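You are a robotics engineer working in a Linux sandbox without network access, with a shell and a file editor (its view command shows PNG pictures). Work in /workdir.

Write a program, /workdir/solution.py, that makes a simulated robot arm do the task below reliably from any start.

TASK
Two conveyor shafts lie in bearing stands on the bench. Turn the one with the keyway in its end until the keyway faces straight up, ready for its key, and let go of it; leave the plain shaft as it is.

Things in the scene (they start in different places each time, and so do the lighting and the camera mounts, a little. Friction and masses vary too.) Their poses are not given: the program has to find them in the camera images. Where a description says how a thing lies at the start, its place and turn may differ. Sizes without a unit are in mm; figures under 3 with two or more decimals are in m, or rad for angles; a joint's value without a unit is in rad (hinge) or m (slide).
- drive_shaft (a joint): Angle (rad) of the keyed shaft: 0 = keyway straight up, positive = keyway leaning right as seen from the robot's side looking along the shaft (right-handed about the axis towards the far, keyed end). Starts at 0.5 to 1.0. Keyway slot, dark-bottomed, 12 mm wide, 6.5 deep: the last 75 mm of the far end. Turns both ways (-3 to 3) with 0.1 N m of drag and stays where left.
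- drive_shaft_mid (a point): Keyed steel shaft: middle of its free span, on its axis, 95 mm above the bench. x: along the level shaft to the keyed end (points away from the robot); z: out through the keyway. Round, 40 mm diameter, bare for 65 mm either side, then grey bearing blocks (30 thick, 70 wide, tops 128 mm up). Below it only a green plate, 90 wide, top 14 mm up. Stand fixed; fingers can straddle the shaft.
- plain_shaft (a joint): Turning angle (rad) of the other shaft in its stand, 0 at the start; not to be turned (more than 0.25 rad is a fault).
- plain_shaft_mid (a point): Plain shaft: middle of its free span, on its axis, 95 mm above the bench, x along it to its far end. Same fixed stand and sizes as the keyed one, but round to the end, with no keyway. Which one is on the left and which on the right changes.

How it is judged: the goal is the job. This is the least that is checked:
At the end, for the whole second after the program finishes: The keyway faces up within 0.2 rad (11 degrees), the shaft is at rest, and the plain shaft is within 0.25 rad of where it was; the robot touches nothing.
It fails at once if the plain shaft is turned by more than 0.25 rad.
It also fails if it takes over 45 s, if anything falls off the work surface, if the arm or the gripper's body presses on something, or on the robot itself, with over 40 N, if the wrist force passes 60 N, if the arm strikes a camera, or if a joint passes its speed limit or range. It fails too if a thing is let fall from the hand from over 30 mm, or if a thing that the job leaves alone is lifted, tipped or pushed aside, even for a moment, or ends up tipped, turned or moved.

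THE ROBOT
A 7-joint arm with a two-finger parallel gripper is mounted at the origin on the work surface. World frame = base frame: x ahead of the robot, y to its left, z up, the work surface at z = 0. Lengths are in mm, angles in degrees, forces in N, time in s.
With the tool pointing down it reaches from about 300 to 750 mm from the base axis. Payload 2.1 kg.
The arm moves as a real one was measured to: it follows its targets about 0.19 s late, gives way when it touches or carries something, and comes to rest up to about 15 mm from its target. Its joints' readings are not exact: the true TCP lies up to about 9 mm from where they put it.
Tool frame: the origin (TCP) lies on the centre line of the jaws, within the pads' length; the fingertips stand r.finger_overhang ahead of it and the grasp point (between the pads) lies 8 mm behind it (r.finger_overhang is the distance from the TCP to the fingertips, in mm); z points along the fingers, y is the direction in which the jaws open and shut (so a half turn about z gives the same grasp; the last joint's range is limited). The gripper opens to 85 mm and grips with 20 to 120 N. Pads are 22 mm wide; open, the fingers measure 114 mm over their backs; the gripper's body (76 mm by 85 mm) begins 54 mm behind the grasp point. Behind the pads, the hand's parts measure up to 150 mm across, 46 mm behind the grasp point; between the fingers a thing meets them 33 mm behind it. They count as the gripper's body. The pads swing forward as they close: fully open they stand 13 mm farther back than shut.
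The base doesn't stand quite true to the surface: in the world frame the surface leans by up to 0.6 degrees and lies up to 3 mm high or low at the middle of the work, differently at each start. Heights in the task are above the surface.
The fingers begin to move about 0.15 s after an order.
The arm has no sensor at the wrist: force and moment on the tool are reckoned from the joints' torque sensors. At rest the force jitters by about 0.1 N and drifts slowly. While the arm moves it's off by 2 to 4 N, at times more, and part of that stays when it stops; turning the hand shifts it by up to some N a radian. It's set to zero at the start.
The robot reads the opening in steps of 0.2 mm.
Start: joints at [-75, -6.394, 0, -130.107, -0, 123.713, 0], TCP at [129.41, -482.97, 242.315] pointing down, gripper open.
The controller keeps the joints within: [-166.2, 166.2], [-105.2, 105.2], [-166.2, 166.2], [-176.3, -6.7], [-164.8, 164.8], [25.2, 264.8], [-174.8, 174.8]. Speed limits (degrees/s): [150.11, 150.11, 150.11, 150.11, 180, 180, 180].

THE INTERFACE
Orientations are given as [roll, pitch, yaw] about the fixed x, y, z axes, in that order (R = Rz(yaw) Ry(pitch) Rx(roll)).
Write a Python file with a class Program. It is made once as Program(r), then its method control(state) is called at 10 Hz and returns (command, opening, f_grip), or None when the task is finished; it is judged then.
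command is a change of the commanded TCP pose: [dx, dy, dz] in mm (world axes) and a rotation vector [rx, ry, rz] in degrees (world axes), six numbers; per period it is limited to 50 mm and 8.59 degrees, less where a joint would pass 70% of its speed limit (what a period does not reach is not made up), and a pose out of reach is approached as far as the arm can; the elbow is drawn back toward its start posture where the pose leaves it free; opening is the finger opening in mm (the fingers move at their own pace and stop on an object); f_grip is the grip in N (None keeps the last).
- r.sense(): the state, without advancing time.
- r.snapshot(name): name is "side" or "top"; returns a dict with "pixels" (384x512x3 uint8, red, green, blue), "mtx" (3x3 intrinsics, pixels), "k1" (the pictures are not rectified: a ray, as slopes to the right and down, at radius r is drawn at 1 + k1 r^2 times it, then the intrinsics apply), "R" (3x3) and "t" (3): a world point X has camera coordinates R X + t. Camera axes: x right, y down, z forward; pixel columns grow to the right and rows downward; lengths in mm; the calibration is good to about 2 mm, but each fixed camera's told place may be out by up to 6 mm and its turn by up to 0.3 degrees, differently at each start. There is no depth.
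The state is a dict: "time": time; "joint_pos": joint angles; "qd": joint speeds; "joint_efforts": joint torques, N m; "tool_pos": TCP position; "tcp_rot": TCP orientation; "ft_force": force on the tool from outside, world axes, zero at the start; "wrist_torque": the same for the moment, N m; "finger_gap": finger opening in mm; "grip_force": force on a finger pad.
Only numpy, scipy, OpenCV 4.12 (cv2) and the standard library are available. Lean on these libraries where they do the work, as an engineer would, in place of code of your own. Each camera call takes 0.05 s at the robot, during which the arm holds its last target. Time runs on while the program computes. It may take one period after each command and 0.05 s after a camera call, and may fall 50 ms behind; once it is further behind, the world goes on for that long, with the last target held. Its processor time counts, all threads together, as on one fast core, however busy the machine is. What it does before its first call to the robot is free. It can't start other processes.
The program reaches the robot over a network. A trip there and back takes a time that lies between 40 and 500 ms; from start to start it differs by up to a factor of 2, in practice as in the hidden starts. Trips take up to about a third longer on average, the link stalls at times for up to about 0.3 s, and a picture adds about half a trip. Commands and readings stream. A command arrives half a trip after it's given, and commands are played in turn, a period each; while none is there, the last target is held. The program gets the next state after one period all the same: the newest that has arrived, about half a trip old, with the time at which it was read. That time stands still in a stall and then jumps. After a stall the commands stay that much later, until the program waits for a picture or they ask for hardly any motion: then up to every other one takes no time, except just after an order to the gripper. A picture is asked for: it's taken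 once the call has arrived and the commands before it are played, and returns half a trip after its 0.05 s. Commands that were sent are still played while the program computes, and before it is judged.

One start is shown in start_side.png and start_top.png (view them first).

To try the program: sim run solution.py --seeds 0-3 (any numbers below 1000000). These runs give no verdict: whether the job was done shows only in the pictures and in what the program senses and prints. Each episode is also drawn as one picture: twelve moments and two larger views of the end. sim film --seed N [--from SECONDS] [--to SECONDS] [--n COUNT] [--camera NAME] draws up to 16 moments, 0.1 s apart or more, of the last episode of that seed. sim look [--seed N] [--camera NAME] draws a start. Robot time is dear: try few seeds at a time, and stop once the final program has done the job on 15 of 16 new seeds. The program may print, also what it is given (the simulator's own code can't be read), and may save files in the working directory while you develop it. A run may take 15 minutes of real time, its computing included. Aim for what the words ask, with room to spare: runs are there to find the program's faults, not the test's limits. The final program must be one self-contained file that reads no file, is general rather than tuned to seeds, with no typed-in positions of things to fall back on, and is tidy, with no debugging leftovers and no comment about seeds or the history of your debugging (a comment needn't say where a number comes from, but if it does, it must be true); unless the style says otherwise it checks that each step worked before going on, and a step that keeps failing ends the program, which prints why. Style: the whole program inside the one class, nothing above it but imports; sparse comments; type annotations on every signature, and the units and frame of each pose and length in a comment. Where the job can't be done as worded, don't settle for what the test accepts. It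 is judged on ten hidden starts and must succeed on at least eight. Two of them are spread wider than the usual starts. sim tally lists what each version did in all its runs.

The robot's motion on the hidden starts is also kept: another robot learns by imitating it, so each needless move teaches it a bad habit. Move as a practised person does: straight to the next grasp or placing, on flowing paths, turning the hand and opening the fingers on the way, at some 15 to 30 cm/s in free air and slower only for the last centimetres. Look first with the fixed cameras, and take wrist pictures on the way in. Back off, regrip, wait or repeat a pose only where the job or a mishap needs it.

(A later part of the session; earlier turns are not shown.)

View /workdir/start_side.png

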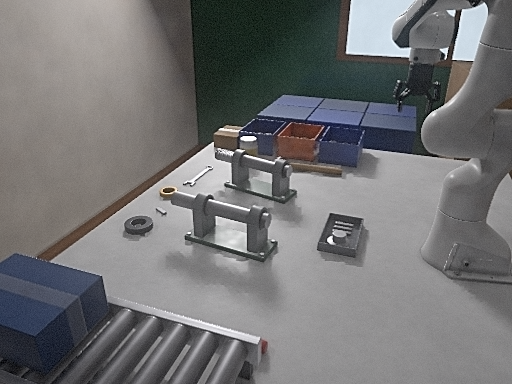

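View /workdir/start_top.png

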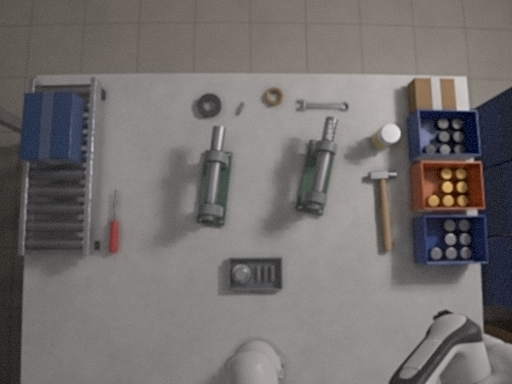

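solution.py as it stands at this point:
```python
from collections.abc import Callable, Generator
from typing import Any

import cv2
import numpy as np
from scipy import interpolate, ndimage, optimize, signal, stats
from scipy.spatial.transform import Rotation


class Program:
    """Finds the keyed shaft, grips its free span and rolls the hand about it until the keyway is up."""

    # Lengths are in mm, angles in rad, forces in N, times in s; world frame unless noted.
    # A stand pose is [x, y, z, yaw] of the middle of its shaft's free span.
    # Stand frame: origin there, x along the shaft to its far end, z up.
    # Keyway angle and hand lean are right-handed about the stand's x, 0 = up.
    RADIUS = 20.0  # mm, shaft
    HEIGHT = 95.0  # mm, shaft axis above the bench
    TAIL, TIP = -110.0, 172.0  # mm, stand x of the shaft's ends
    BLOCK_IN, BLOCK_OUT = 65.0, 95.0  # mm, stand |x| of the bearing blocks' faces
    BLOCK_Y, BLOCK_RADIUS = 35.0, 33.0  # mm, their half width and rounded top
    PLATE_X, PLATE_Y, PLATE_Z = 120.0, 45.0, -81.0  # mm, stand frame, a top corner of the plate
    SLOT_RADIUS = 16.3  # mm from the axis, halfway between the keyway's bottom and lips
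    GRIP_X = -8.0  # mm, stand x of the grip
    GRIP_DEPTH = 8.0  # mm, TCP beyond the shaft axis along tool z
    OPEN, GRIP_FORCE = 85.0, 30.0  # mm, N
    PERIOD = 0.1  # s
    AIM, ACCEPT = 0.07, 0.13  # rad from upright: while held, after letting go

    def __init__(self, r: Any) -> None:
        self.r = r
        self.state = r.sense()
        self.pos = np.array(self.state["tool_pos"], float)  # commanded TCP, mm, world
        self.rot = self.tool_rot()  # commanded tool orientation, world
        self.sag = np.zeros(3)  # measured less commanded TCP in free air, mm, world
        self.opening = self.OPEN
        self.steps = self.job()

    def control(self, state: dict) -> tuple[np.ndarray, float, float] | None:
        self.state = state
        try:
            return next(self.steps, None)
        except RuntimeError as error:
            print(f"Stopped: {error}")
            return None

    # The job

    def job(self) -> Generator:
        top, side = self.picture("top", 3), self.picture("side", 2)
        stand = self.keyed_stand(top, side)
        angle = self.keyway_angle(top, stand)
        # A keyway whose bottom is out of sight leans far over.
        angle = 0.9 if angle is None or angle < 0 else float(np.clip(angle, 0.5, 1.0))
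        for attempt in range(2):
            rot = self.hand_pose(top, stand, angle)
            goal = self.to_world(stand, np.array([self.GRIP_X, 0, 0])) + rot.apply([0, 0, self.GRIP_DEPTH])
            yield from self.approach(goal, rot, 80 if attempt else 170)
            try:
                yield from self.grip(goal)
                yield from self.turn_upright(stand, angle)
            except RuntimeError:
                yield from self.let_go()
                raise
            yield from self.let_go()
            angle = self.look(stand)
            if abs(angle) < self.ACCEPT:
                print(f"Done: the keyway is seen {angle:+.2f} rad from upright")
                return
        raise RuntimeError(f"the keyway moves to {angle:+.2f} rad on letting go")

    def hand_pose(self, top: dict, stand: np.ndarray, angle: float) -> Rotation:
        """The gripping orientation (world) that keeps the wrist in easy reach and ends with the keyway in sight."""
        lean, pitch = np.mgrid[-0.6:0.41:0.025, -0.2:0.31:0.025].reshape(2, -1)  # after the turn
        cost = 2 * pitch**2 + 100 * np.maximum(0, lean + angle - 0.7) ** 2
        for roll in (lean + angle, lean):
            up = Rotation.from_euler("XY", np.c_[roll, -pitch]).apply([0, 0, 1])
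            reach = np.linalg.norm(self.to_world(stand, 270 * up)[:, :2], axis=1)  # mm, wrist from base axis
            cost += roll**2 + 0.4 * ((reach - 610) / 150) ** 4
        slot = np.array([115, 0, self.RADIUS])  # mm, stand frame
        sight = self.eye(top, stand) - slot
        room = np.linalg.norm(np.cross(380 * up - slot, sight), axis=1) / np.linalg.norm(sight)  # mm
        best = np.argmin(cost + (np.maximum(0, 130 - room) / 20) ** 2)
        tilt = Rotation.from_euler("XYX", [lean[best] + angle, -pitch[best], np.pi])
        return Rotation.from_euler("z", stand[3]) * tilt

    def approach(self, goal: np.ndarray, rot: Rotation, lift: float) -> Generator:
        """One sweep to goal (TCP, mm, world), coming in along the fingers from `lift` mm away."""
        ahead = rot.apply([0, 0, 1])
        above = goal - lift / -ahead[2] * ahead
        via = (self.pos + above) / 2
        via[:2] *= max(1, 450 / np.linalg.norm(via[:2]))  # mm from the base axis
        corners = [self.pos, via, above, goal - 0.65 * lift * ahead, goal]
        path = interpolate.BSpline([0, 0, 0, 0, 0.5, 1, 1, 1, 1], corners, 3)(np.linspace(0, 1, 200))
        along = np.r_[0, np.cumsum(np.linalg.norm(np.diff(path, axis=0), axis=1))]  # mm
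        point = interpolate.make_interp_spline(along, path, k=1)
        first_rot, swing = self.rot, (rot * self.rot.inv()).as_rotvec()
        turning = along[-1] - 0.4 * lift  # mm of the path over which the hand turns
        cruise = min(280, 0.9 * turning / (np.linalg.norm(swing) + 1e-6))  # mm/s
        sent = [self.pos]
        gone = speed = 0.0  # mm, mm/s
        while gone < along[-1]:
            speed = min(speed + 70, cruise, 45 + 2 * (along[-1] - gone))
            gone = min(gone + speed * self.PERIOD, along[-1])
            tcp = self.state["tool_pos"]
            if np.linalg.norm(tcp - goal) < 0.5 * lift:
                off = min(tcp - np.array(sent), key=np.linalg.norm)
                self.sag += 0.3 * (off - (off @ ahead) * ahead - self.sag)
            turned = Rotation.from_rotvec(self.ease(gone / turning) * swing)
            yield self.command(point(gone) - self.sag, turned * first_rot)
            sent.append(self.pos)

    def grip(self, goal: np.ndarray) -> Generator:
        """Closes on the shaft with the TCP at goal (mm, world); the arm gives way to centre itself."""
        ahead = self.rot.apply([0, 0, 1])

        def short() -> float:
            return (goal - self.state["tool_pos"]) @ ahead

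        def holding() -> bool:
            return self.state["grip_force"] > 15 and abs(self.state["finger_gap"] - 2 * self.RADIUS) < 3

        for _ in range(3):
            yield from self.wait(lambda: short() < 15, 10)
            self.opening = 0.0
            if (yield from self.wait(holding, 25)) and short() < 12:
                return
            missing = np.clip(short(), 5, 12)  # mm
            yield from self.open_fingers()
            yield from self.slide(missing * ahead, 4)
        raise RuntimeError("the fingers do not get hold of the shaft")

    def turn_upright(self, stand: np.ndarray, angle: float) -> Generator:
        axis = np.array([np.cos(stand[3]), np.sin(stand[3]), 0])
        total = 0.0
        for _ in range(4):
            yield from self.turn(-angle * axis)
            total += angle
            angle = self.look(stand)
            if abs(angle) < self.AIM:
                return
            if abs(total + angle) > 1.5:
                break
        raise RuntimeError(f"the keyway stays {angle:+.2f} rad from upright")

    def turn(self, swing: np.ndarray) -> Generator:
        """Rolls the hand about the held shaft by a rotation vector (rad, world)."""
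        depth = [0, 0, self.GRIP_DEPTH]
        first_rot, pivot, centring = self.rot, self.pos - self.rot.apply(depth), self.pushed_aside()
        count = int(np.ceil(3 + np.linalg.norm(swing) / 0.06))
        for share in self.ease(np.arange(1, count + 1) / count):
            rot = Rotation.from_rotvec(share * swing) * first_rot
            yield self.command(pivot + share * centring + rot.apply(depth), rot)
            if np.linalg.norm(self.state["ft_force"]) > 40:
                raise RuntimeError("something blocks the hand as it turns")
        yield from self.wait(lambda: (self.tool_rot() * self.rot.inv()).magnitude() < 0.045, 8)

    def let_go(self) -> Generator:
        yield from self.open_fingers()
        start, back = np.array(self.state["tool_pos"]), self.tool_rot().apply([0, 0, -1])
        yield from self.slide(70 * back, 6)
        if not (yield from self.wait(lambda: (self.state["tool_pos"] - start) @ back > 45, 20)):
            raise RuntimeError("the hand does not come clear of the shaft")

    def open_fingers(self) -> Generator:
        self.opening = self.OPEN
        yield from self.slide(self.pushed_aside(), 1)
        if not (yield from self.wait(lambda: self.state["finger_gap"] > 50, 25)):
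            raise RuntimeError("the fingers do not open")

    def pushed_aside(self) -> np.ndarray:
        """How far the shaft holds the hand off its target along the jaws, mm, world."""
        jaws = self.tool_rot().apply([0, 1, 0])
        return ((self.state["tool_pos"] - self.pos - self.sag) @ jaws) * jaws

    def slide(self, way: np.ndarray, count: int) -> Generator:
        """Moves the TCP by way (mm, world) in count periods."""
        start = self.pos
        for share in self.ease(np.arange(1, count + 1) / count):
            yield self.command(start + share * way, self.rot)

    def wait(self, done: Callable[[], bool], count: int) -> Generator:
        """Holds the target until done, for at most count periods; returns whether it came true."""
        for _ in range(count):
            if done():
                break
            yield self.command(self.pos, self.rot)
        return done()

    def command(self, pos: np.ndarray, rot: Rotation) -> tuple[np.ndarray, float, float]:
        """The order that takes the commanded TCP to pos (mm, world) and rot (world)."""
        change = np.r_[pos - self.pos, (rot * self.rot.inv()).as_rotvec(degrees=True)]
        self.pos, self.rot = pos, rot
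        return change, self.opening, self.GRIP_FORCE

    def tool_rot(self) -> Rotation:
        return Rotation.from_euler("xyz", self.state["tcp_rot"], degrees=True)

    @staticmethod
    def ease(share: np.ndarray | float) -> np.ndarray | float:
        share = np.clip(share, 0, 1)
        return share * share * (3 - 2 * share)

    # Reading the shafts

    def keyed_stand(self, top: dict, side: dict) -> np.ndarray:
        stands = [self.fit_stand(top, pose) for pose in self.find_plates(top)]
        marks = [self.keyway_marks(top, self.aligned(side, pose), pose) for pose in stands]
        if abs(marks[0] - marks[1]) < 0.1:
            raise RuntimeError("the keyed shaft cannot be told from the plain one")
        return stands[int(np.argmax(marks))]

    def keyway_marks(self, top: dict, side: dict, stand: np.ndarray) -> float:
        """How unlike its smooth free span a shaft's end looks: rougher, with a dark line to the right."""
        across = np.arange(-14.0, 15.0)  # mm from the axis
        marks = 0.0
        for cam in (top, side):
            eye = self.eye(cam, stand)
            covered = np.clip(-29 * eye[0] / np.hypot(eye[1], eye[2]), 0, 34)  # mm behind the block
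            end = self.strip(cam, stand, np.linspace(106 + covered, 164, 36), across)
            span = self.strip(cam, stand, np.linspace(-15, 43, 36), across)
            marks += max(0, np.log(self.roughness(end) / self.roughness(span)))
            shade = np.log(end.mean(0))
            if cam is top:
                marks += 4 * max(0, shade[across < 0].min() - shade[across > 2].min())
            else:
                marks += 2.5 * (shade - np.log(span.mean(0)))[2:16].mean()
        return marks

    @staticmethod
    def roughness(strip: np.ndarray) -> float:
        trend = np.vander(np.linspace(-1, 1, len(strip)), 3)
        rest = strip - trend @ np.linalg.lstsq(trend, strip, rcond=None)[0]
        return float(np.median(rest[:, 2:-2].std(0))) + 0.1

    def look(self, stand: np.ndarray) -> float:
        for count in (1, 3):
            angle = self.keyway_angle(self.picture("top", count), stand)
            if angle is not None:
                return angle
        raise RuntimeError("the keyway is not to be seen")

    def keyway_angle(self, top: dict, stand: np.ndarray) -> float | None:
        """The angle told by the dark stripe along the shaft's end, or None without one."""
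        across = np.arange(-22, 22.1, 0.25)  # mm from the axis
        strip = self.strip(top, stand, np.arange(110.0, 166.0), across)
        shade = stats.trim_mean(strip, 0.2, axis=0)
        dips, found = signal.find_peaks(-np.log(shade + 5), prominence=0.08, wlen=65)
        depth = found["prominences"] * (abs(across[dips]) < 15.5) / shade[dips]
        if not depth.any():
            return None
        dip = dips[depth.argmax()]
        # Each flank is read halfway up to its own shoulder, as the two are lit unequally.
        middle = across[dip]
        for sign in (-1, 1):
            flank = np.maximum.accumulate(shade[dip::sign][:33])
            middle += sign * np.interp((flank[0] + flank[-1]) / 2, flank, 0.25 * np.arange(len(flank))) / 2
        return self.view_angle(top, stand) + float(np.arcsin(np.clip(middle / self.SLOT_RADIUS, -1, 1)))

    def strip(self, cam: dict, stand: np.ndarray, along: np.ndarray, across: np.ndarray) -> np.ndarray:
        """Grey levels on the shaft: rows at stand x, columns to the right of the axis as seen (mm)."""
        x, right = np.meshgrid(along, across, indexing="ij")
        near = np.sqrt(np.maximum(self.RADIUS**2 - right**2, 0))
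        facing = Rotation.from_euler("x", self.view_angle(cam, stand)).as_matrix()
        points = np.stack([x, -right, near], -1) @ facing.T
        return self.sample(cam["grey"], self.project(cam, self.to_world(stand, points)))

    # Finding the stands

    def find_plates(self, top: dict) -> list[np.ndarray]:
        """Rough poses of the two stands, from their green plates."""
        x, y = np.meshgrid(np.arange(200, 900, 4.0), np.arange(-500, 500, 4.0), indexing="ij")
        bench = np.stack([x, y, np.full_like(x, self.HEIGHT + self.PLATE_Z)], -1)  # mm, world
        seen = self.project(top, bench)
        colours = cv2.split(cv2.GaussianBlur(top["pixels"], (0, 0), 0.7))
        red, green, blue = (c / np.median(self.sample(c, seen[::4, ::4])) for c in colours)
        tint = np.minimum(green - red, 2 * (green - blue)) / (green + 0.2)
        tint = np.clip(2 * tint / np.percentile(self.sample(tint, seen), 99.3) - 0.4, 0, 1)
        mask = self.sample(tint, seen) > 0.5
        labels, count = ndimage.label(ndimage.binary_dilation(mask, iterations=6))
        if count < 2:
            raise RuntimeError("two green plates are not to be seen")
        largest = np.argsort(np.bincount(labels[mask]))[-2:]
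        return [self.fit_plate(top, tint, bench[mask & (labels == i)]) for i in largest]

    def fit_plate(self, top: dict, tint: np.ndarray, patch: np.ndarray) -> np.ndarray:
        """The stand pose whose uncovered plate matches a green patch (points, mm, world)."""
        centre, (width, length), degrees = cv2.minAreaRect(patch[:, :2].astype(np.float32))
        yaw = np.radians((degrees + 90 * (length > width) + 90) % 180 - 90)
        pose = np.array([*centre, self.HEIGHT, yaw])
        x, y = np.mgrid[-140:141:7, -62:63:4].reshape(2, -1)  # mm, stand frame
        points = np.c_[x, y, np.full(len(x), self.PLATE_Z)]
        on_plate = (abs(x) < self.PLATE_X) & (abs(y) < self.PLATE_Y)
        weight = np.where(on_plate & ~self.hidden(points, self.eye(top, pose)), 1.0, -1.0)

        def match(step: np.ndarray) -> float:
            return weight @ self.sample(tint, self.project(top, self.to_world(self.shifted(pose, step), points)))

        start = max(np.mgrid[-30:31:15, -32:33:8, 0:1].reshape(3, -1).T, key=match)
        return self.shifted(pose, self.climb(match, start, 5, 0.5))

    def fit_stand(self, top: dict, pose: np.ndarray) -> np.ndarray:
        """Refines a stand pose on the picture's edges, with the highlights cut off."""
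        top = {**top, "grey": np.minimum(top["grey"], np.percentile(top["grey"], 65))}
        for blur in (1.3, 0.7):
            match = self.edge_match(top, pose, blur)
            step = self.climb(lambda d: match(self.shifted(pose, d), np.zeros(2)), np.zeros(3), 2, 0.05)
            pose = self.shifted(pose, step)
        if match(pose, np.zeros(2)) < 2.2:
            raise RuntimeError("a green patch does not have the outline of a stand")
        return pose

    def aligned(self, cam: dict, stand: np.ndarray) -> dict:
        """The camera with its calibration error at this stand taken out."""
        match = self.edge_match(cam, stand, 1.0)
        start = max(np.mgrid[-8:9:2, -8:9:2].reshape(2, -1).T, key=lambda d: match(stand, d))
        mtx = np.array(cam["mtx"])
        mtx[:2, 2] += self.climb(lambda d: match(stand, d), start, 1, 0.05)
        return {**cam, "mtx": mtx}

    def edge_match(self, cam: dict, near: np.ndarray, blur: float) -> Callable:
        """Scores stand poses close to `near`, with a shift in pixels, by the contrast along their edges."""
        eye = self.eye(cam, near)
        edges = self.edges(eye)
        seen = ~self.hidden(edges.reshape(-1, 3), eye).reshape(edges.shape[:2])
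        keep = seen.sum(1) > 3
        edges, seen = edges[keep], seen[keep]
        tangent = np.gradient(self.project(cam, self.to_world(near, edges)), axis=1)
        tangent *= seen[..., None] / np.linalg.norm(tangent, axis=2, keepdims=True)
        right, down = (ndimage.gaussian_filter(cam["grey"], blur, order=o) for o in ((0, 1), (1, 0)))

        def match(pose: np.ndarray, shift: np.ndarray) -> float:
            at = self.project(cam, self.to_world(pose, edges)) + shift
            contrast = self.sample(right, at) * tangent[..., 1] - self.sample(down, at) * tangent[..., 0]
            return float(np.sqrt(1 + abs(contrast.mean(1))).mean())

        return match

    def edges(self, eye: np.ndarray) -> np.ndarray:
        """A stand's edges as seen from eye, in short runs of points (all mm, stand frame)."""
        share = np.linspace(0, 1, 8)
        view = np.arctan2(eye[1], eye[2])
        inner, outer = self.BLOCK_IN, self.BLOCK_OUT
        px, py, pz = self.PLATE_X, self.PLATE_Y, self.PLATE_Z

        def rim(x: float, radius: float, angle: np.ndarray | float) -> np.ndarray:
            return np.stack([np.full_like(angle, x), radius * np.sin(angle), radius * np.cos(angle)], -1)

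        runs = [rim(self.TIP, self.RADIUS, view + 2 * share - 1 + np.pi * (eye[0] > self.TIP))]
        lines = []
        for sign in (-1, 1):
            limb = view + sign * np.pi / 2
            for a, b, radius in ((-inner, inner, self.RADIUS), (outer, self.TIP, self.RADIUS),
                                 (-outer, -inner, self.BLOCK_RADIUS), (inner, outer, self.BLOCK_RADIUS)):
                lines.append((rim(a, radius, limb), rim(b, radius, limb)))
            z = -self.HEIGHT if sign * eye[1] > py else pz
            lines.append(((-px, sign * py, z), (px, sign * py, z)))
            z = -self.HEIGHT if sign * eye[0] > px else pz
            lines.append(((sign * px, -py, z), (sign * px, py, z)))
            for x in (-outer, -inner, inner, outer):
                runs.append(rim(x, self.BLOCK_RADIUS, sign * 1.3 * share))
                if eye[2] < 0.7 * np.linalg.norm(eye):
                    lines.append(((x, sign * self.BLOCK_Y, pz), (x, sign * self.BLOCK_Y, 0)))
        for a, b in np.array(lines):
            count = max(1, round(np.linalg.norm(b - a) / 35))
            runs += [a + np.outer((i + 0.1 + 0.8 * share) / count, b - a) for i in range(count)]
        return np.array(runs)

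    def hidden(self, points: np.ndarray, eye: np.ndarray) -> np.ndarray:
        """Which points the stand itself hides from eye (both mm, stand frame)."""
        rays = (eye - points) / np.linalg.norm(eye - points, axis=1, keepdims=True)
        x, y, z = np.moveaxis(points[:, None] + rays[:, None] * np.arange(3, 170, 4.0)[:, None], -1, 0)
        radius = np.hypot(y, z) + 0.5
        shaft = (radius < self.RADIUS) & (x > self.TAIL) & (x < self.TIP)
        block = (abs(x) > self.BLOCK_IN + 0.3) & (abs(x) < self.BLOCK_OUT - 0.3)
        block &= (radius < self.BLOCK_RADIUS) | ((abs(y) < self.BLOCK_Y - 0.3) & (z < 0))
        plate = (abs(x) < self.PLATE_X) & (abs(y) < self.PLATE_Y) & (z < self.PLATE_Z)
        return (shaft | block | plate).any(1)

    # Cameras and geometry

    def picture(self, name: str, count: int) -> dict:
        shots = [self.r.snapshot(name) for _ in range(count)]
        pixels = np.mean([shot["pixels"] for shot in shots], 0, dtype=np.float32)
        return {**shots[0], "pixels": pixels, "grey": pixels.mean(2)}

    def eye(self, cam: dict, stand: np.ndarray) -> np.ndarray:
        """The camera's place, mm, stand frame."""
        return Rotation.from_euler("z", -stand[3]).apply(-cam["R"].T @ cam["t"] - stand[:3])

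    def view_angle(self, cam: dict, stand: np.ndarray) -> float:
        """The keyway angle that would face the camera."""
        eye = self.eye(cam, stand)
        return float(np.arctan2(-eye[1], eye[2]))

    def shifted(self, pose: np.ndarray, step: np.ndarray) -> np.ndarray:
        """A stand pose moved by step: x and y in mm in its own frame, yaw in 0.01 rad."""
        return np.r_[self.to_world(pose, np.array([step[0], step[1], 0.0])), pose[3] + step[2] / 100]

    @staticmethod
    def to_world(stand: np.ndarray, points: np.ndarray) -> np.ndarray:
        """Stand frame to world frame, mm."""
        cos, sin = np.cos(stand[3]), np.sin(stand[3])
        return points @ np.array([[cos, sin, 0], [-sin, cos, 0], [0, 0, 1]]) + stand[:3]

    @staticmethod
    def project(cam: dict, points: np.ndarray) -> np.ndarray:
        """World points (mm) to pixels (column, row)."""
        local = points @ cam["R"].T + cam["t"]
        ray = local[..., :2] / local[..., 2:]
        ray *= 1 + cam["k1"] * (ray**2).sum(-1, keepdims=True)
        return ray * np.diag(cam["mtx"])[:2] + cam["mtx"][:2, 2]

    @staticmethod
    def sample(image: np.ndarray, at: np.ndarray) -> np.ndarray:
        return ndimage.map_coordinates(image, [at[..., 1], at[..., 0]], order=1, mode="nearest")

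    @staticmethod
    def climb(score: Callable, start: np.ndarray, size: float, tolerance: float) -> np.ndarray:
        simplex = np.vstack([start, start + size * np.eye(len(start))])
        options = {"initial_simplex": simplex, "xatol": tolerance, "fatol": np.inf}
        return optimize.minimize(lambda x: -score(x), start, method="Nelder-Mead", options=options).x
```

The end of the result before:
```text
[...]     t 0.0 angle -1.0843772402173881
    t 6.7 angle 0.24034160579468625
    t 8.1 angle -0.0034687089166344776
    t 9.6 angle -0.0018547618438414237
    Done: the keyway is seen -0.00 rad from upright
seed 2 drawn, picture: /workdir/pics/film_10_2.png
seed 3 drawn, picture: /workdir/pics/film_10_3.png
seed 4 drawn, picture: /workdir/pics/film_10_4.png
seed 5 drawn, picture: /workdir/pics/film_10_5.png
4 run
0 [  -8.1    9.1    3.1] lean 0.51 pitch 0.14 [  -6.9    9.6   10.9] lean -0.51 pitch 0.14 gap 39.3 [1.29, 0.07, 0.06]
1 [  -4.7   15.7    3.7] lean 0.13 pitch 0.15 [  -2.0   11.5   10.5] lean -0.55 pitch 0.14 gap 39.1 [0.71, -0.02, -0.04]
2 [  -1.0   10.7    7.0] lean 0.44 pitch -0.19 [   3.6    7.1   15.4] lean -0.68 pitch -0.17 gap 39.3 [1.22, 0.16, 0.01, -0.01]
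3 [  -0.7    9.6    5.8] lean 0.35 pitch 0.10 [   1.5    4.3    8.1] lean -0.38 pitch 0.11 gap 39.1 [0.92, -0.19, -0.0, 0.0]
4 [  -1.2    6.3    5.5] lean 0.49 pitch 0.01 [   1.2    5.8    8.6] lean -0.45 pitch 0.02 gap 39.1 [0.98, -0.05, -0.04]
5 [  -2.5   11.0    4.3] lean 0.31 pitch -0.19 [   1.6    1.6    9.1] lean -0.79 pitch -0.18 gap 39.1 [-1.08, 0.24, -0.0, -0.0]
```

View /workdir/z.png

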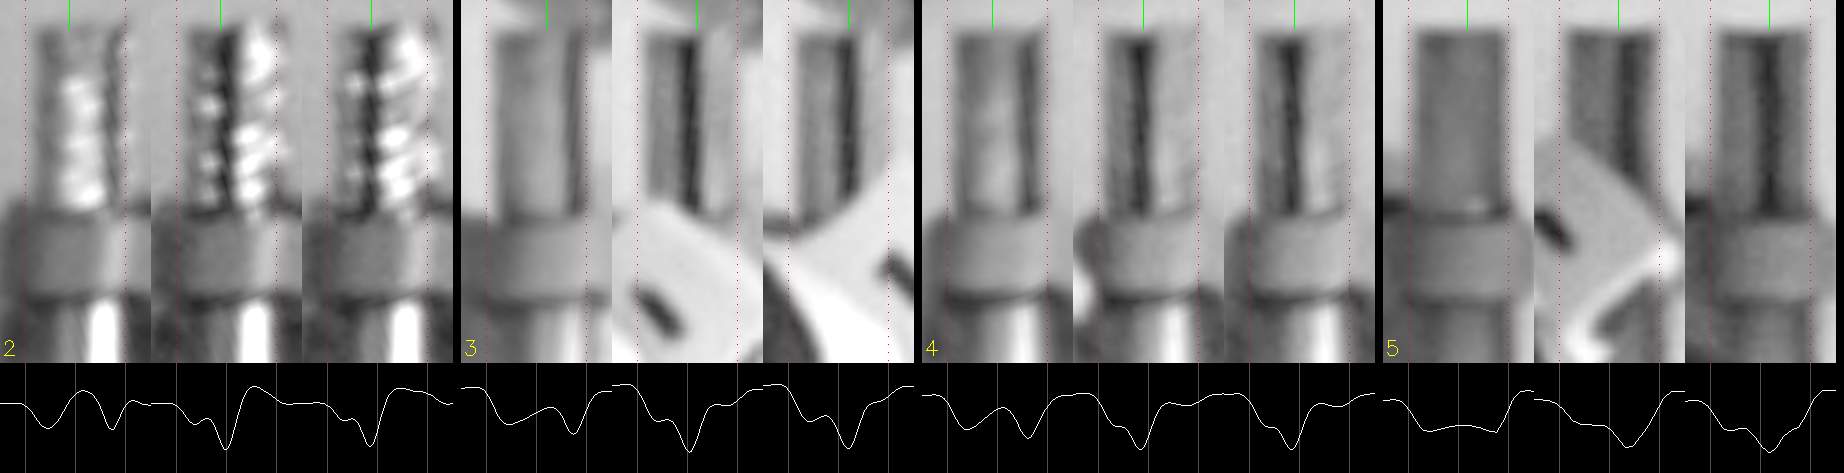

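```bash
cd /workdir; cat > t10.py <<'E'
import pickle,numpy as np,cv2
from solution import Program
v=Program.__new__(Program); T=[]
for s in (0,2,3,5):
    top=pickle.load(open(f'd/run{s}.pkl','rb'))['pics'][0][1]
    lin=(top['pixels']/255)**2.2; lin/=np.median(lin[100:260,150:360],axis=(0,1)); ch=lin[...,1]-(lin[...,0]+lin[...,2])/2
    for p in v.find_plates(top):
        p=v.fit_stand(top,p); t=[]
        for g in(top['grey']*1.2,80+ch*1100):
            S=v.strip(dict(top,grey=g),p,np.arange(185,-150,-.5),np.arange(-62,62.1,.5))
            im=cv2.cvtColor(np.clip(S,0,255).astype(np.uint8),cv2.COLOR_GRAY2BGR)
            for u in(-20,20): im[::8,int((u+62)*2)]=(0,0,255)
            for u in(-33,33): im[180:240:4,int((u+62)*2)]=im[500:560:4,int((u+62)*2)]=(0,255,255)
            t.append(im)
        T.append(np.vstack(t))
cv2.imwrite('z.png',np.hstack(T))
E
python3 t10.py
```

View /workdir/z.png

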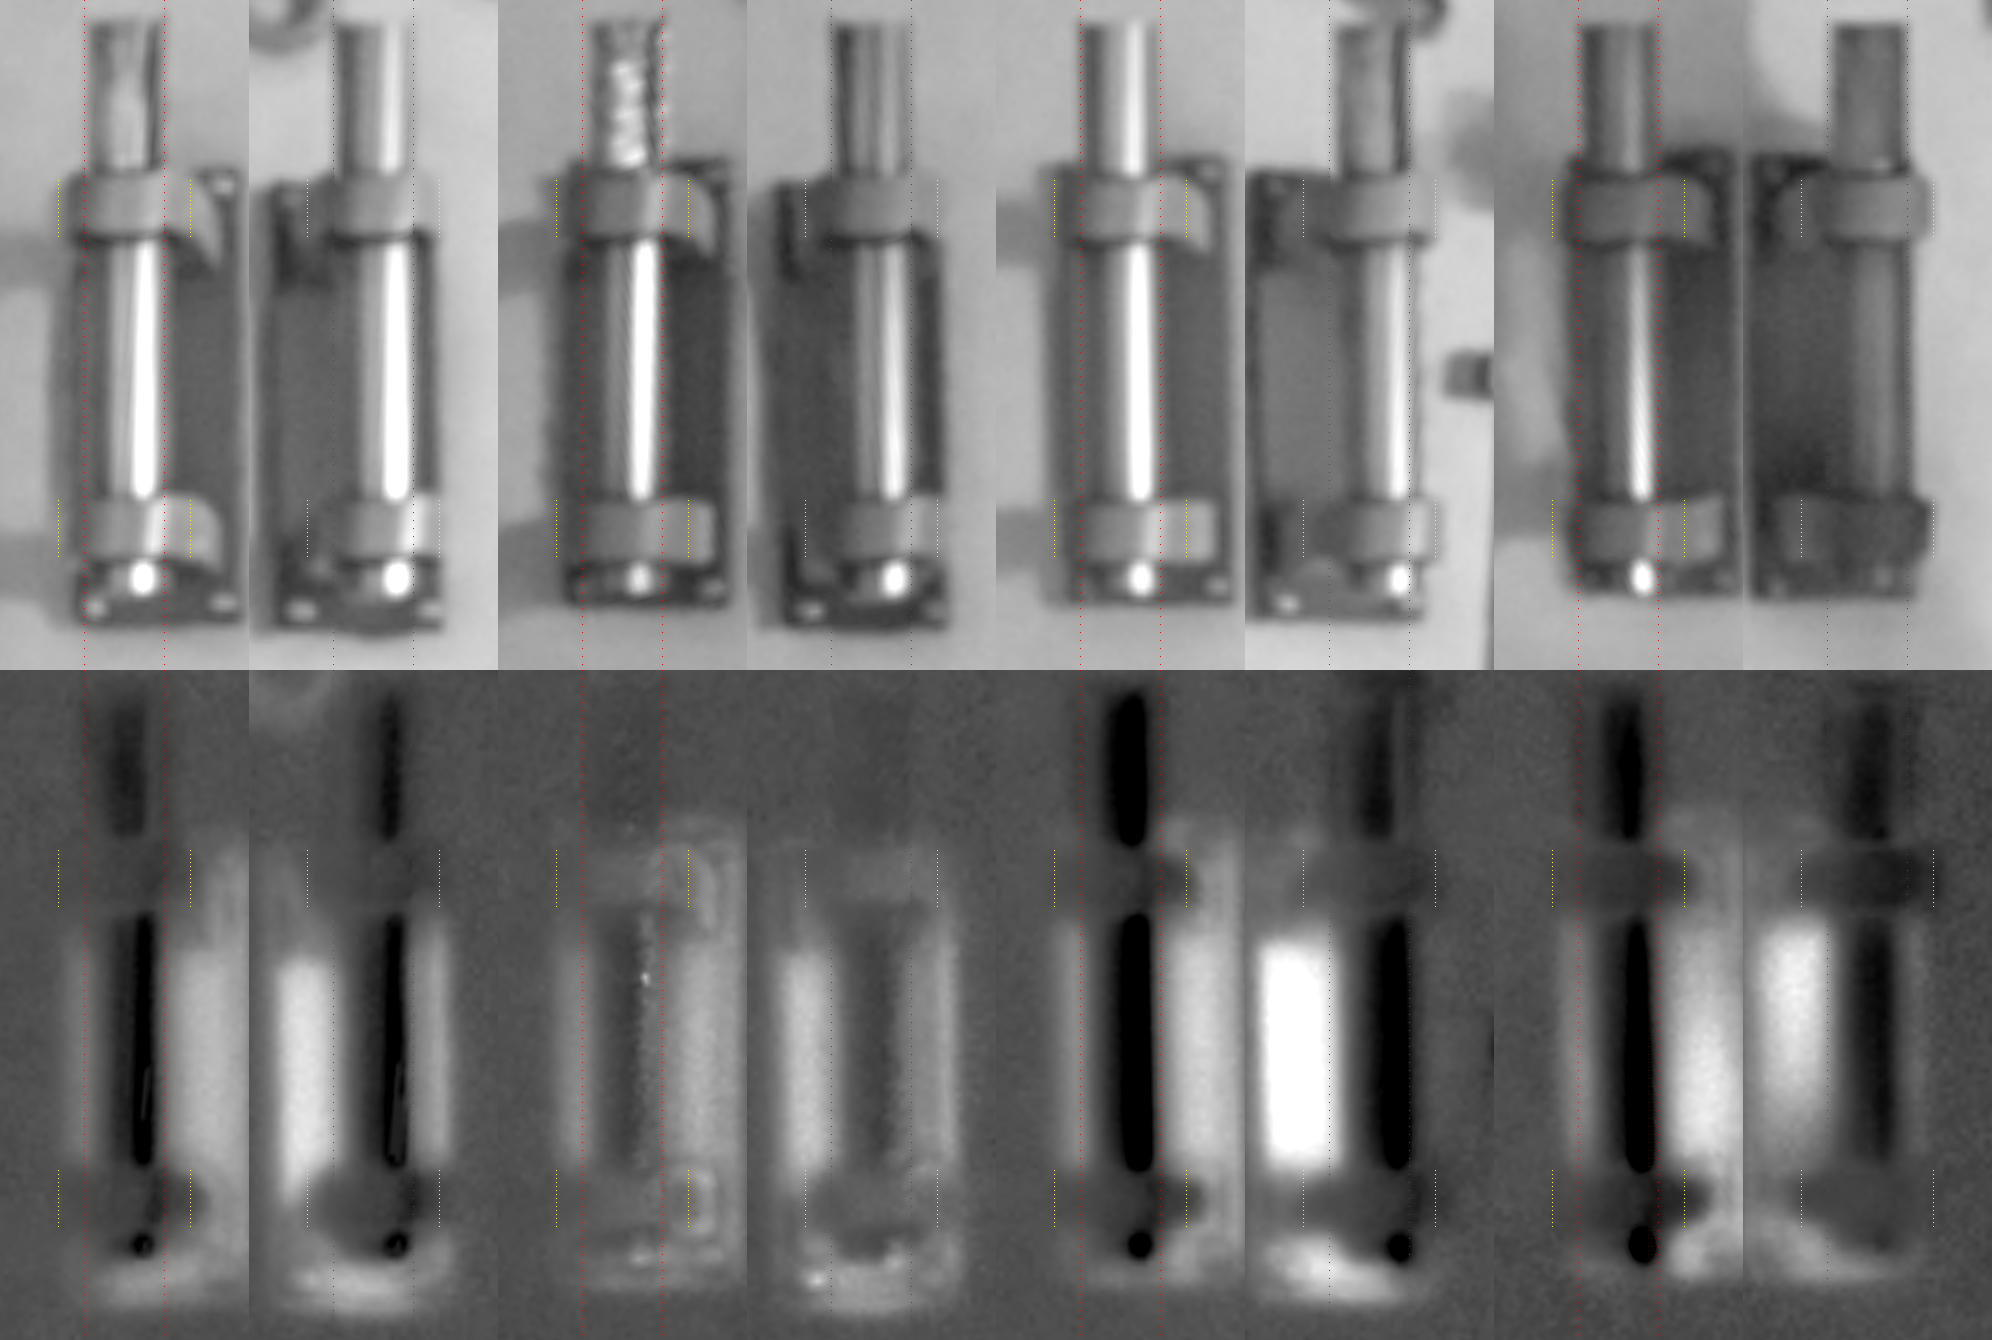

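```bash
cd /workdir; cat > t11.py <<'E'
import pickle,numpy as np,glob,itertools
from solution import Program
from scipy import ndimage
from multiprocessing import Pool
np.set_printoptions(precision=2,suppress=True,linewidth=170)
class Q(Program):
    mode=0
    def edges(s,eye):
        E=super().edges(eye); c=E.mean(1); r=np.hypot(E[...,1],E[...,2]).mean(1); ax=np.ptp(E[...,0],axis=1)>1
        k=np.ones(len(E),bool)
        if s.mode>=1: k&=~((abs(c[:,0])<65)&(r<21))
        if s.mode>=2: k&=~(ax&(abs(r-33)<1))
        if s.mode>=3: k&=~(r<21)
        return E[k]
v=Q.__new__(Q); A=pickle.load(open('A.pkl','rb'))
C=[[p for n,p in pickle.load(open(f,'rb'))['pics'][:2]] for f in sorted(glob.glob('d/run*.pkl'))]
VAR=list(itertools.product((0,1,2,3),(1,1.6,2.2)))
def job(a):
  top,side=a; out=[]; G=top['pixels'].mean(2); top['grey']=G; m=np.percentile(G,65)
  for p0 in v.find_plates(top):
    r=[];ys=np.nan
    for v.mode,gam in VAR:
        p=p0;t=dict(top,grey=m*(np.minimum(G,m)/m)**gam)
        for blur in (1.3,.7):
            f=v.edge_match(t,p,blur); p=v.shifted(p,v.climb(lambda d:f(v.shifted(p,d),0),np.zeros(3),2,.05))
        if side and np.isnan(ys):
            f=v.edge_match(v.aligned(side,p),p,.9); ys=p[3]+v.climb(lambda d:f(v.shifted(p,[0,0,d[2]]),d[:2]),np.zeros(3),1,.02)[2]/100
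        o=[];c=[]
        for k in(-1,1):
            u=k*19+np.arange(-6,6,.1); d=k*ndimage.gaussian_filter1d(m*(np.median(v.strip(top,p,np.arange(125,165.),u),0)/m)**2.2,12,order=1); o.append(u[d.argmax()]);c.append(d.max()*10)
        r.append([np.mean(o) if min(c)>5 else np.nan,100*(p[3]-ys)])
    out.append(r)
  return out
for D in(C,[(a[0]['top'],None) for a in A]):
  X=np.vstack(Pool(4).map(job,D))
  for i,va in enumerate(VAR):
    x=X[:,i,0];x=x[~np.isnan(x)]; print(va,len(x),'mid %.2f sd %.2f'%(x.mean(),x.std()),np.percentile(abs(x),[50,90,98]),'yaw %.2f sd %.2f'%(X[:,i,1].mean(),X[:,i,1].std()))
E
OMP_NUM_THREADS=1 python3 t11.py
cat > t12.py <<'E'
import pickle,numpy as np,cv2
from scipy.spatial.transform import Rotation as R
from solution import Program
v=Program.__new__(Program);T=[]
for s in(3,5,4):
    L=pickle.load(open(f'd/run{s}.pkl','rb')); top=L['pics'][2][1]; lg=L['log']
    i=[i for i in range(3,len(lg)-1) if lg[i+1]['time']-lg[i]['time']>.25 and 'appr' not in lg[i]['ph']][0]; l=lg[i+1]
    m=R.from_euler('xyz',l['tcp_rot'],degrees=True); im=cv2.resize(top['pixels'][...,::-1].astype(np.uint8),None,fx=3,fy=3)
    for P,c in(([0,0,-150],(0,0,255)),([50,0,-150],(0,255,0)),([100,0,-150],(255,0,0)),([75,40,-150],(0,255,255)),([75,-40,-150],(0,255,255)),([0,0,-350],(255,0,255))):
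        cv2.circle(im,tuple((v.project(top,l['tool_pos']+m.apply(P))*3+1).astype(int).tolist()),3,c,-1)
    c=(v.project(top,L['stand'][:3])*3).astype(int); T.append(im[c[1]-250:c[1]+200,c[0]-300:c[0]+150])
cv2.imwrite('z.png',np.hstack(T))
E
python3 t12.py
```

View /workdir/z.png

```text
(0, 1) 12 mid 0.24 sd 0.76 [0.6  1.09 1.33] yaw -1.70 sd 1.28
(0, 1.6) 12 mid 0.29 sd 0.80 [0.8  1.05 1.44] yaw -1.71 sd 1.23
(0, 2.2) 12 mid 0.22 sd 0.94 [0.97 1.46 1.54] yaw -1.75 sd 1.18
(1, 1) 12 mid 0.32 sd 0.67 [0.52 1.14 1.19] yaw -1.89 sd 1.24
(1, 1.6) 12 mid 0.29 sd 0.71 [0.52 1.18 1.2 ] yaw -1.86 sd 1.20
(1, 2.2) 12 mid 0.23 sd 0.84 [0.82 1.2  1.28] yaw -1.80 sd 1.13
(2, 1) 12 mid 0.34 sd 0.61 [0.5  1.18 1.24] yaw -1.94 sd 1.32
(2, 1.6) 12 mid 0.30 sd 0.67 [0.57 1.18 1.2 ] yaw -1.89 sd 1.28
(2, 2.2) 12 mid 0.18 sd 0.74 [0.75 1.08 1.1 ] yaw -1.89 sd 1.23
(3, 1) 10 mid 1.86 sd 1.57 [2.3  3.29 3.94] yaw -0.50 sd 1.11
(3, 1.6) 11 mid 1.79 sd 1.58 [2.1  3.3  3.94] yaw -0.59 sd 1.09
(3, 2.2) 11 mid 1.59 sd 1.43 [1.55 3.15 3.99] yaw -0.69 sd 1.04
(0, 1) 256 mid 0.15 sd 1.10 [0.7 1.8 2.9] yaw nan sd nan
(0, 1.6) 256 mid 0.17 sd 1.10 [0.72 1.78 2.89] yaw nan sd nan
(0, 2.2) 256 mid 0.18 sd 1.12 [0.65 1.82 2.9 ] yaw nan sd nan
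(1, 1) 255 mid 0.06 sd 1.14 [0.65 2.   2.85] yaw nan sd nan
(1, 1.6) 253 mid 0.06 sd 1.14 [0.6  1.97 2.9 ] yaw nan sd nan
(1, 2.2) 252 mid 0.05 sd 1.13 [0.62 1.89 2.85] yaw nan sd nan
(2, 1) 254 mid 0.03 sd 1.05 [0.6  1.77 2.84] yaw nan sd nan
(2, 1.6) 254 mid 0.05 sd 1.10 [0.6  1.75 2.9 ] yaw nan sd nan
(2, 2.2) 255 mid 0.05 sd 1.11 [0.6  1.8  2.85] yaw nan sd nan
(3, 1) 238 mid 0.84 sd 1.87 [1.8  3.06 3.85] yaw nan sd nan
(3, 1.6) 240 mid 0.80 sd 1.86 [1.75 3.05 3.85] yaw nan sd nan
(3, 2.2) 241 mid 0.73 sd 1.91 [1.7  3.1  3.85] yaw nan sd nan
```

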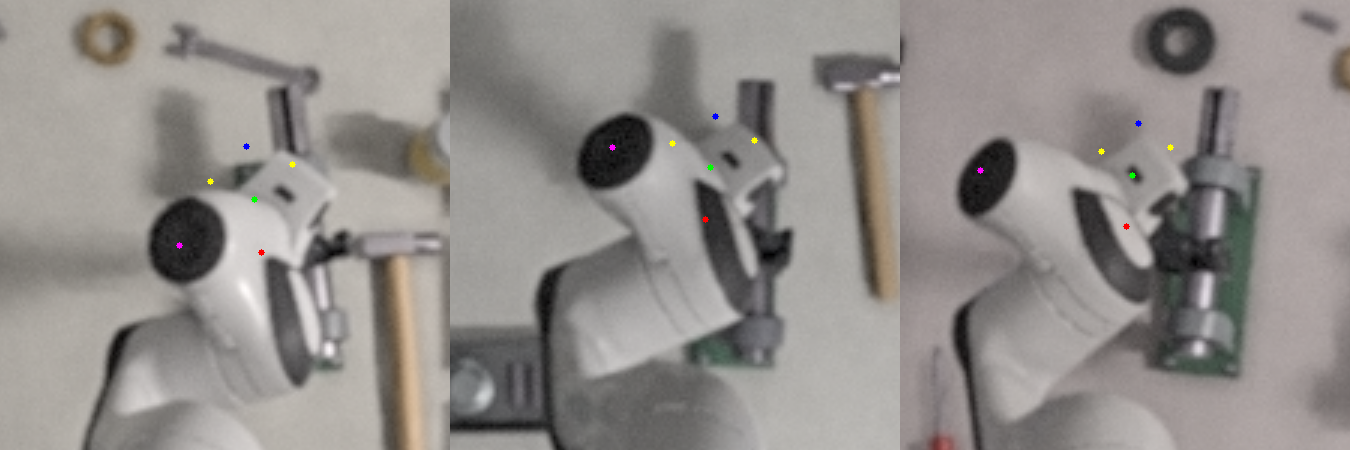

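```bash
cd /workdir; python3 - <<'E'
s=open('solution.py').read()
s=s.replace('''    OPEN, GRIP''','''    JAW_OFFSET = 9.0  # mm along tool y by which the TCP reads off the seen shaft when centred on it
    OPEN, GRIP''')
s=s.replace('''            goal = self.to_world(stand, np.array([self.GRIP_X, 0, 0])) + rot.apply([0, 0, self.GRIP_DEPTH])
''','''            goal = self.to_world(stand, np.array([self.GRIP_X, 0, 0]))
            goal += rot.apply([0, self.JAW_OFFSET, self.GRIP_DEPTH])
''')
s=s.replace("depth = [0, 0, self.GRIP_DEPTH]","offset = [0, self.JAW_OFFSET, self.GRIP_DEPTH]  # mm, tool frame").replace("apply(depth)","apply(offset)")
a=s.index('        for roll in (lean');b=s.index('    def approach')
s=s[:a]+'''        first, last = (Rotation.from_euler("XYX", np.c_[roll, -pitch, np.full_like(roll, np.pi)])
                       for roll in (lean + angle, lean))  # stand frame
        for hand in (first, last):
            wrist = self.to_world(stand, hand.apply([0, 0, -270]))
            cost += 0.4 * ((np.linalg.norm(wrist[:, :2], axis=1) - 610) / 150) ** 4
        slot = np.array([115, 0, self.RADIUS])  # mm, stand frame
        sight = self.eye(top, stand) - slot
        for centre, radius in self.WRIST_PARTS:
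            room = np.linalg.norm(np.cross(last.apply(centre) - slot, sight), axis=1) / np.linalg.norm(sight)
            cost += (np.maximum(0, radius - room) / 15) ** 2
        return Rotation.from_euler("z", stand[3]) * first[int(cost.argmin())]

'''+s[b:]
s=s.replace("cost = 2 * pitch**2 + 100","cost = lean**2 + (lean + angle) ** 2 + 2 * pitch**2 + 100")
s=s.replace('''    OPEN, GRIP''','''    # Balls around the wrist that must stay out of the camera's way: centre and radius, mm, tool frame.
    WRIST_PARTS = (((0, 0, -380), 115), ((55, 55, -190), 80), ((55, 55, -280), 80))
    OPEN, GRIP''')
open('solution.py','w').write(s)
open('sweep.py','w').write(s+'''
import pickle
Base=Program
class Program(Base):
    def job(self):
        top, side = self.picture("top", 2), self.picture("side", 1)
        st = self.keyed_stand(top, side); F=Rotation.from_euler('z',st[3]); D=[(-1,0,top,side)]
        for k in range(2):
            rot=F*Rotation.from_euler('XYX',[.6 if k else .3,0,np.pi]); goal=self.to_world(st,np.array([-25.,0,0]))+rot.apply([0,9,8])
            yield from self.approach(goal,rot,80 if k else 170); yield from self.grip(goal)
            for i in range(7):
                if i: yield from self.turn(F.apply([-.2,0,0]))
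                yield from self.wait(lambda:False,2)
                t,s=self.picture('top',1),self.picture('side',1)
                u=(F.inv()*Rotation.from_euler('xyz',self.r.sense()['tcp_rot'],degrees=True)).apply([0,0,-1])
                D.append((k,np.arctan2(-u[1],u[2]),t,s))
            pickle.dump((st,D),open('d/sw%d.pkl'%st[0],'wb'))
            yield from self.let_go()
''')
E
sim run sweep.py --seeds 2-3; cat > t13.py <<'E'
import pickle,numpy as np,cv2,glob
from solution import Program
v=Program.__new__(Program);T=[]
for f in sorted(glob.glob('d/sw*')):
    st,D=pickle.load(open(f,'rb')); sd=v.aligned(D[0][3],st)
    m=v.edge_match(sd,st,.8); d=v.climb(lambda d:m(v.shifted(st,[0,0,d[2]]),d[:2]),np.zeros(3),1,.02); ss=v.shifted(st,[0,0,d[2]]); sd['mtx'][:2,2]+=d[:2]
    print(f,'views',v.view_angle(D[0][2],st),v.view_angle(sd,st),d);row=[]
    for k,lean,t,s in D:
        s=dict(s,mtx=sd['mtx']); a=[v.keyway_angle(t,st) or np.nan,v.keyway_angle(s,ss) or np.nan]
        print(k,'lean %.2f top %.2f side %.2f | minus lean %.2f %.2f'%(lean,*a,a[0]-lean,a[1]-lean))
        im=np.vstack([v.strip(c,p,np.arange(185,80,-.5),np.arange(-30,30.1,.5)) for c,p in((t,st),(s,ss))]); im=cv2.cvtColor(np.clip(im*1.3,0,255).astype(np.uint8),cv2.COLOR_GRAY2BGR); im[::6,[20,60,100]]=(0,0,255); row.append(im)
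    T.append(np.hstack(row))
cv2.imwrite('z.png',np.vstack(T))
E
python3 t13.py
```

View /workdir/z.png

```text
seed 2: stopped at 29.57 s: the program stopped with an error, or used up its computing time (29.57 s, 0.16 s of it while the program computed)
  peaks (forces smoothed over 0.04 s; joint_speed as a share of its limit): {'wrist_N': 10.06, 'joint_speed': 0.68}
  printed:
    Traceback (most recent call last):
      File "/workdir/sweep.py", line 45, in control
        return next(self.steps, None)
      File "/workdir/sweep.py", line 444, in job
        pickle.dump((st,D),open('d/sw%d.pkl'%st[0],'wb'))
        ~~~~~~~~~~~^^^^^^^^^^^^^^^^^^^^^^^^^^^^^^^^^^^^^^
    OSError: [Errno 27] File too large
seed 3: stopped at 31.48 s: the program stopped with an error, or used up its computing time (31.48 s, 0.17 s of it while the program computed)
  peaks (forces smoothed over 0.04 s; joint_speed as a share of its limit): {'wrist_N': 10.74, 'joint_speed': 0.65}
  printed:
    Traceback (most recent call last):
      File "/workdir/sweep.py", line 45, in control
        return next(self.steps, None)
      File "/workdir/sweep.py", line 444, in job
        pickle.dump((st,D),open('d/sw%d.pkl'%st[0],'wb'))
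        ~~~~~~~~~~~^^^^^^^^^^^^^^^^^^^^^^^^^^^^^^^^^^^^^^
    OSError: [Errno 27] File too large
seed 2 drawn, picture: /workdir/pics/film_12_2.png
seed 3 drawn, picture: /workdir/pics/film_12_3.png
2 run
Traceback (most recent call last):
  File "/workdir/t13.py", line 5, in <module>
    st,D=pickle.load(open(f,'rb')); sd=v.aligned(D[0][3],st)
         ~~~~~~~~~~~^^^^^^^^^^^^^^
_pickle.UnpicklingError: pickle data was truncated
```

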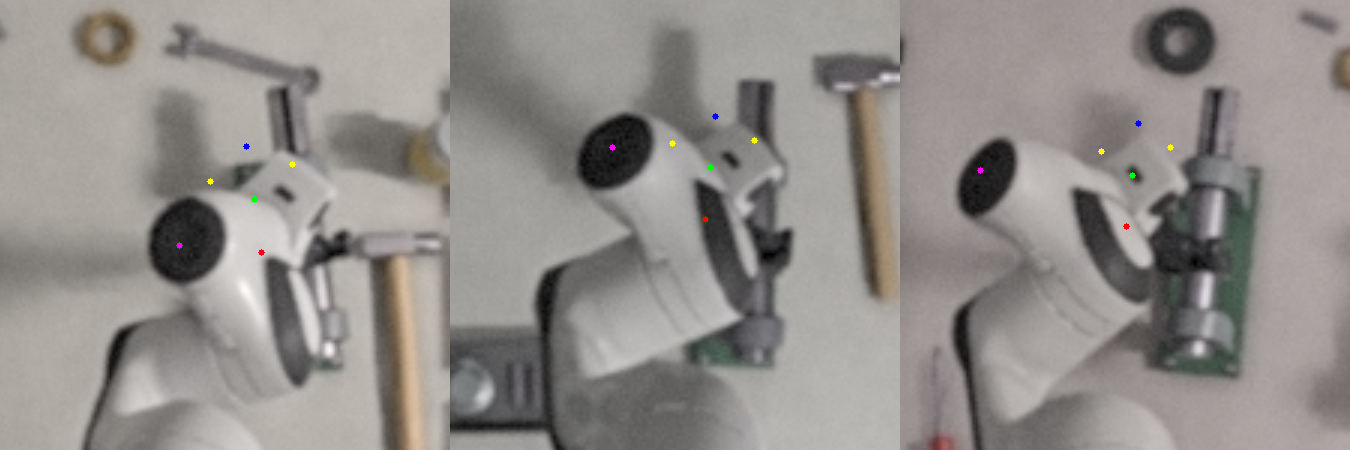

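```bash
cd /workdir; ls -la d/sw*; python3 - <<'E'
import pickle,glob,numpy as np
for f in glob.glob('d/sw*'):
    u=pickle._Unpickler(open(f,'rb'))
    try:u.load()
    except Exception as e: pass
    st=u.metastack[0][0]; D=[x for x in u.metastack[1] if isinstance(x,tuple) and len(x)==4]; print(st,len(D))
    pickle.dump((st,D),open(f,'wb'))
E
python3 t13.py
```

View /workdir/z.png

```text
-rw-r--r-- 1 agent agent 67108864 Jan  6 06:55 d/sw496.pkl
-rw-r--r-- 1 agent agent 67108864 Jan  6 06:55 d/sw595.pkl
[ 4.96606890e+02  1.70744869e+02  9.50000000e+01 -2.26096486e-01] 10
[ 5.95294684e+02 -2.69383269e+02  9.50000000e+01  1.05511459e-01] 10
d/sw496.pkl views 0.14476461936004442 -0.9293196977290354 [0.17868907 0.00294501 0.81452475]
-1 lean 0.00 top 1.24 side nan | minus lean 1.24 nan
0 lean 0.29 top 1.23 side -0.82 | minus lean 0.95 -1.11
0 lean 0.11 top 0.97 side -0.96 | minus lean 0.86 -1.07
0 lean -0.08 top 0.78 side nan | minus lean 0.86 nan
0 lean -0.28 top 0.52 side nan | minus lean 0.81 nan
0 lean -0.48 top 0.29 side -0.64 | minus lean 0.77 -0.15
0 lean -0.69 top 0.08 side 0.09 | minus lean 0.77 0.78
0 lean -0.89 top -0.11 side nan | minus lean 0.77 nan
1 lean 0.60 top -0.11 side -0.07 | minus lean -0.70 -0.67
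1 lean 0.41 top -0.24 side -0.30 | minus lean -0.65 -0.71
d/sw595.pkl views -0.25179596455850584 -1.2020584354017785 [-0.06139725  0.00728996  1.32297719]
-1 lean 0.00 top 0.91 side -2.30 | minus lean 0.91 -2.30
0 lean 0.31 top 0.87 side nan | minus lean 0.57 nan
0 lean 0.13 top 0.63 side -0.76 | minus lean 0.50 -0.89
0 lean -0.07 top 0.37 side nan | minus lean 0.44 nan
0 lean -0.28 top 0.12 side nan | minus lean 0.40 nan
0 lean -0.48 top -0.11 side -0.06 | minus lean 0.37 0.42
0 lean -0.68 top -0.33 side -0.31 | minus lean 0.34 0.36
0 lean -0.87 top -0.58 side -0.53 | minus lean 0.29 0.34
1 lean 0.59 top -0.58 side -0.52 | minus lean -1.17 -1.11
1 lean 0.43 top -0.78 side -0.72 | minus lean -1.20 -1.15
```

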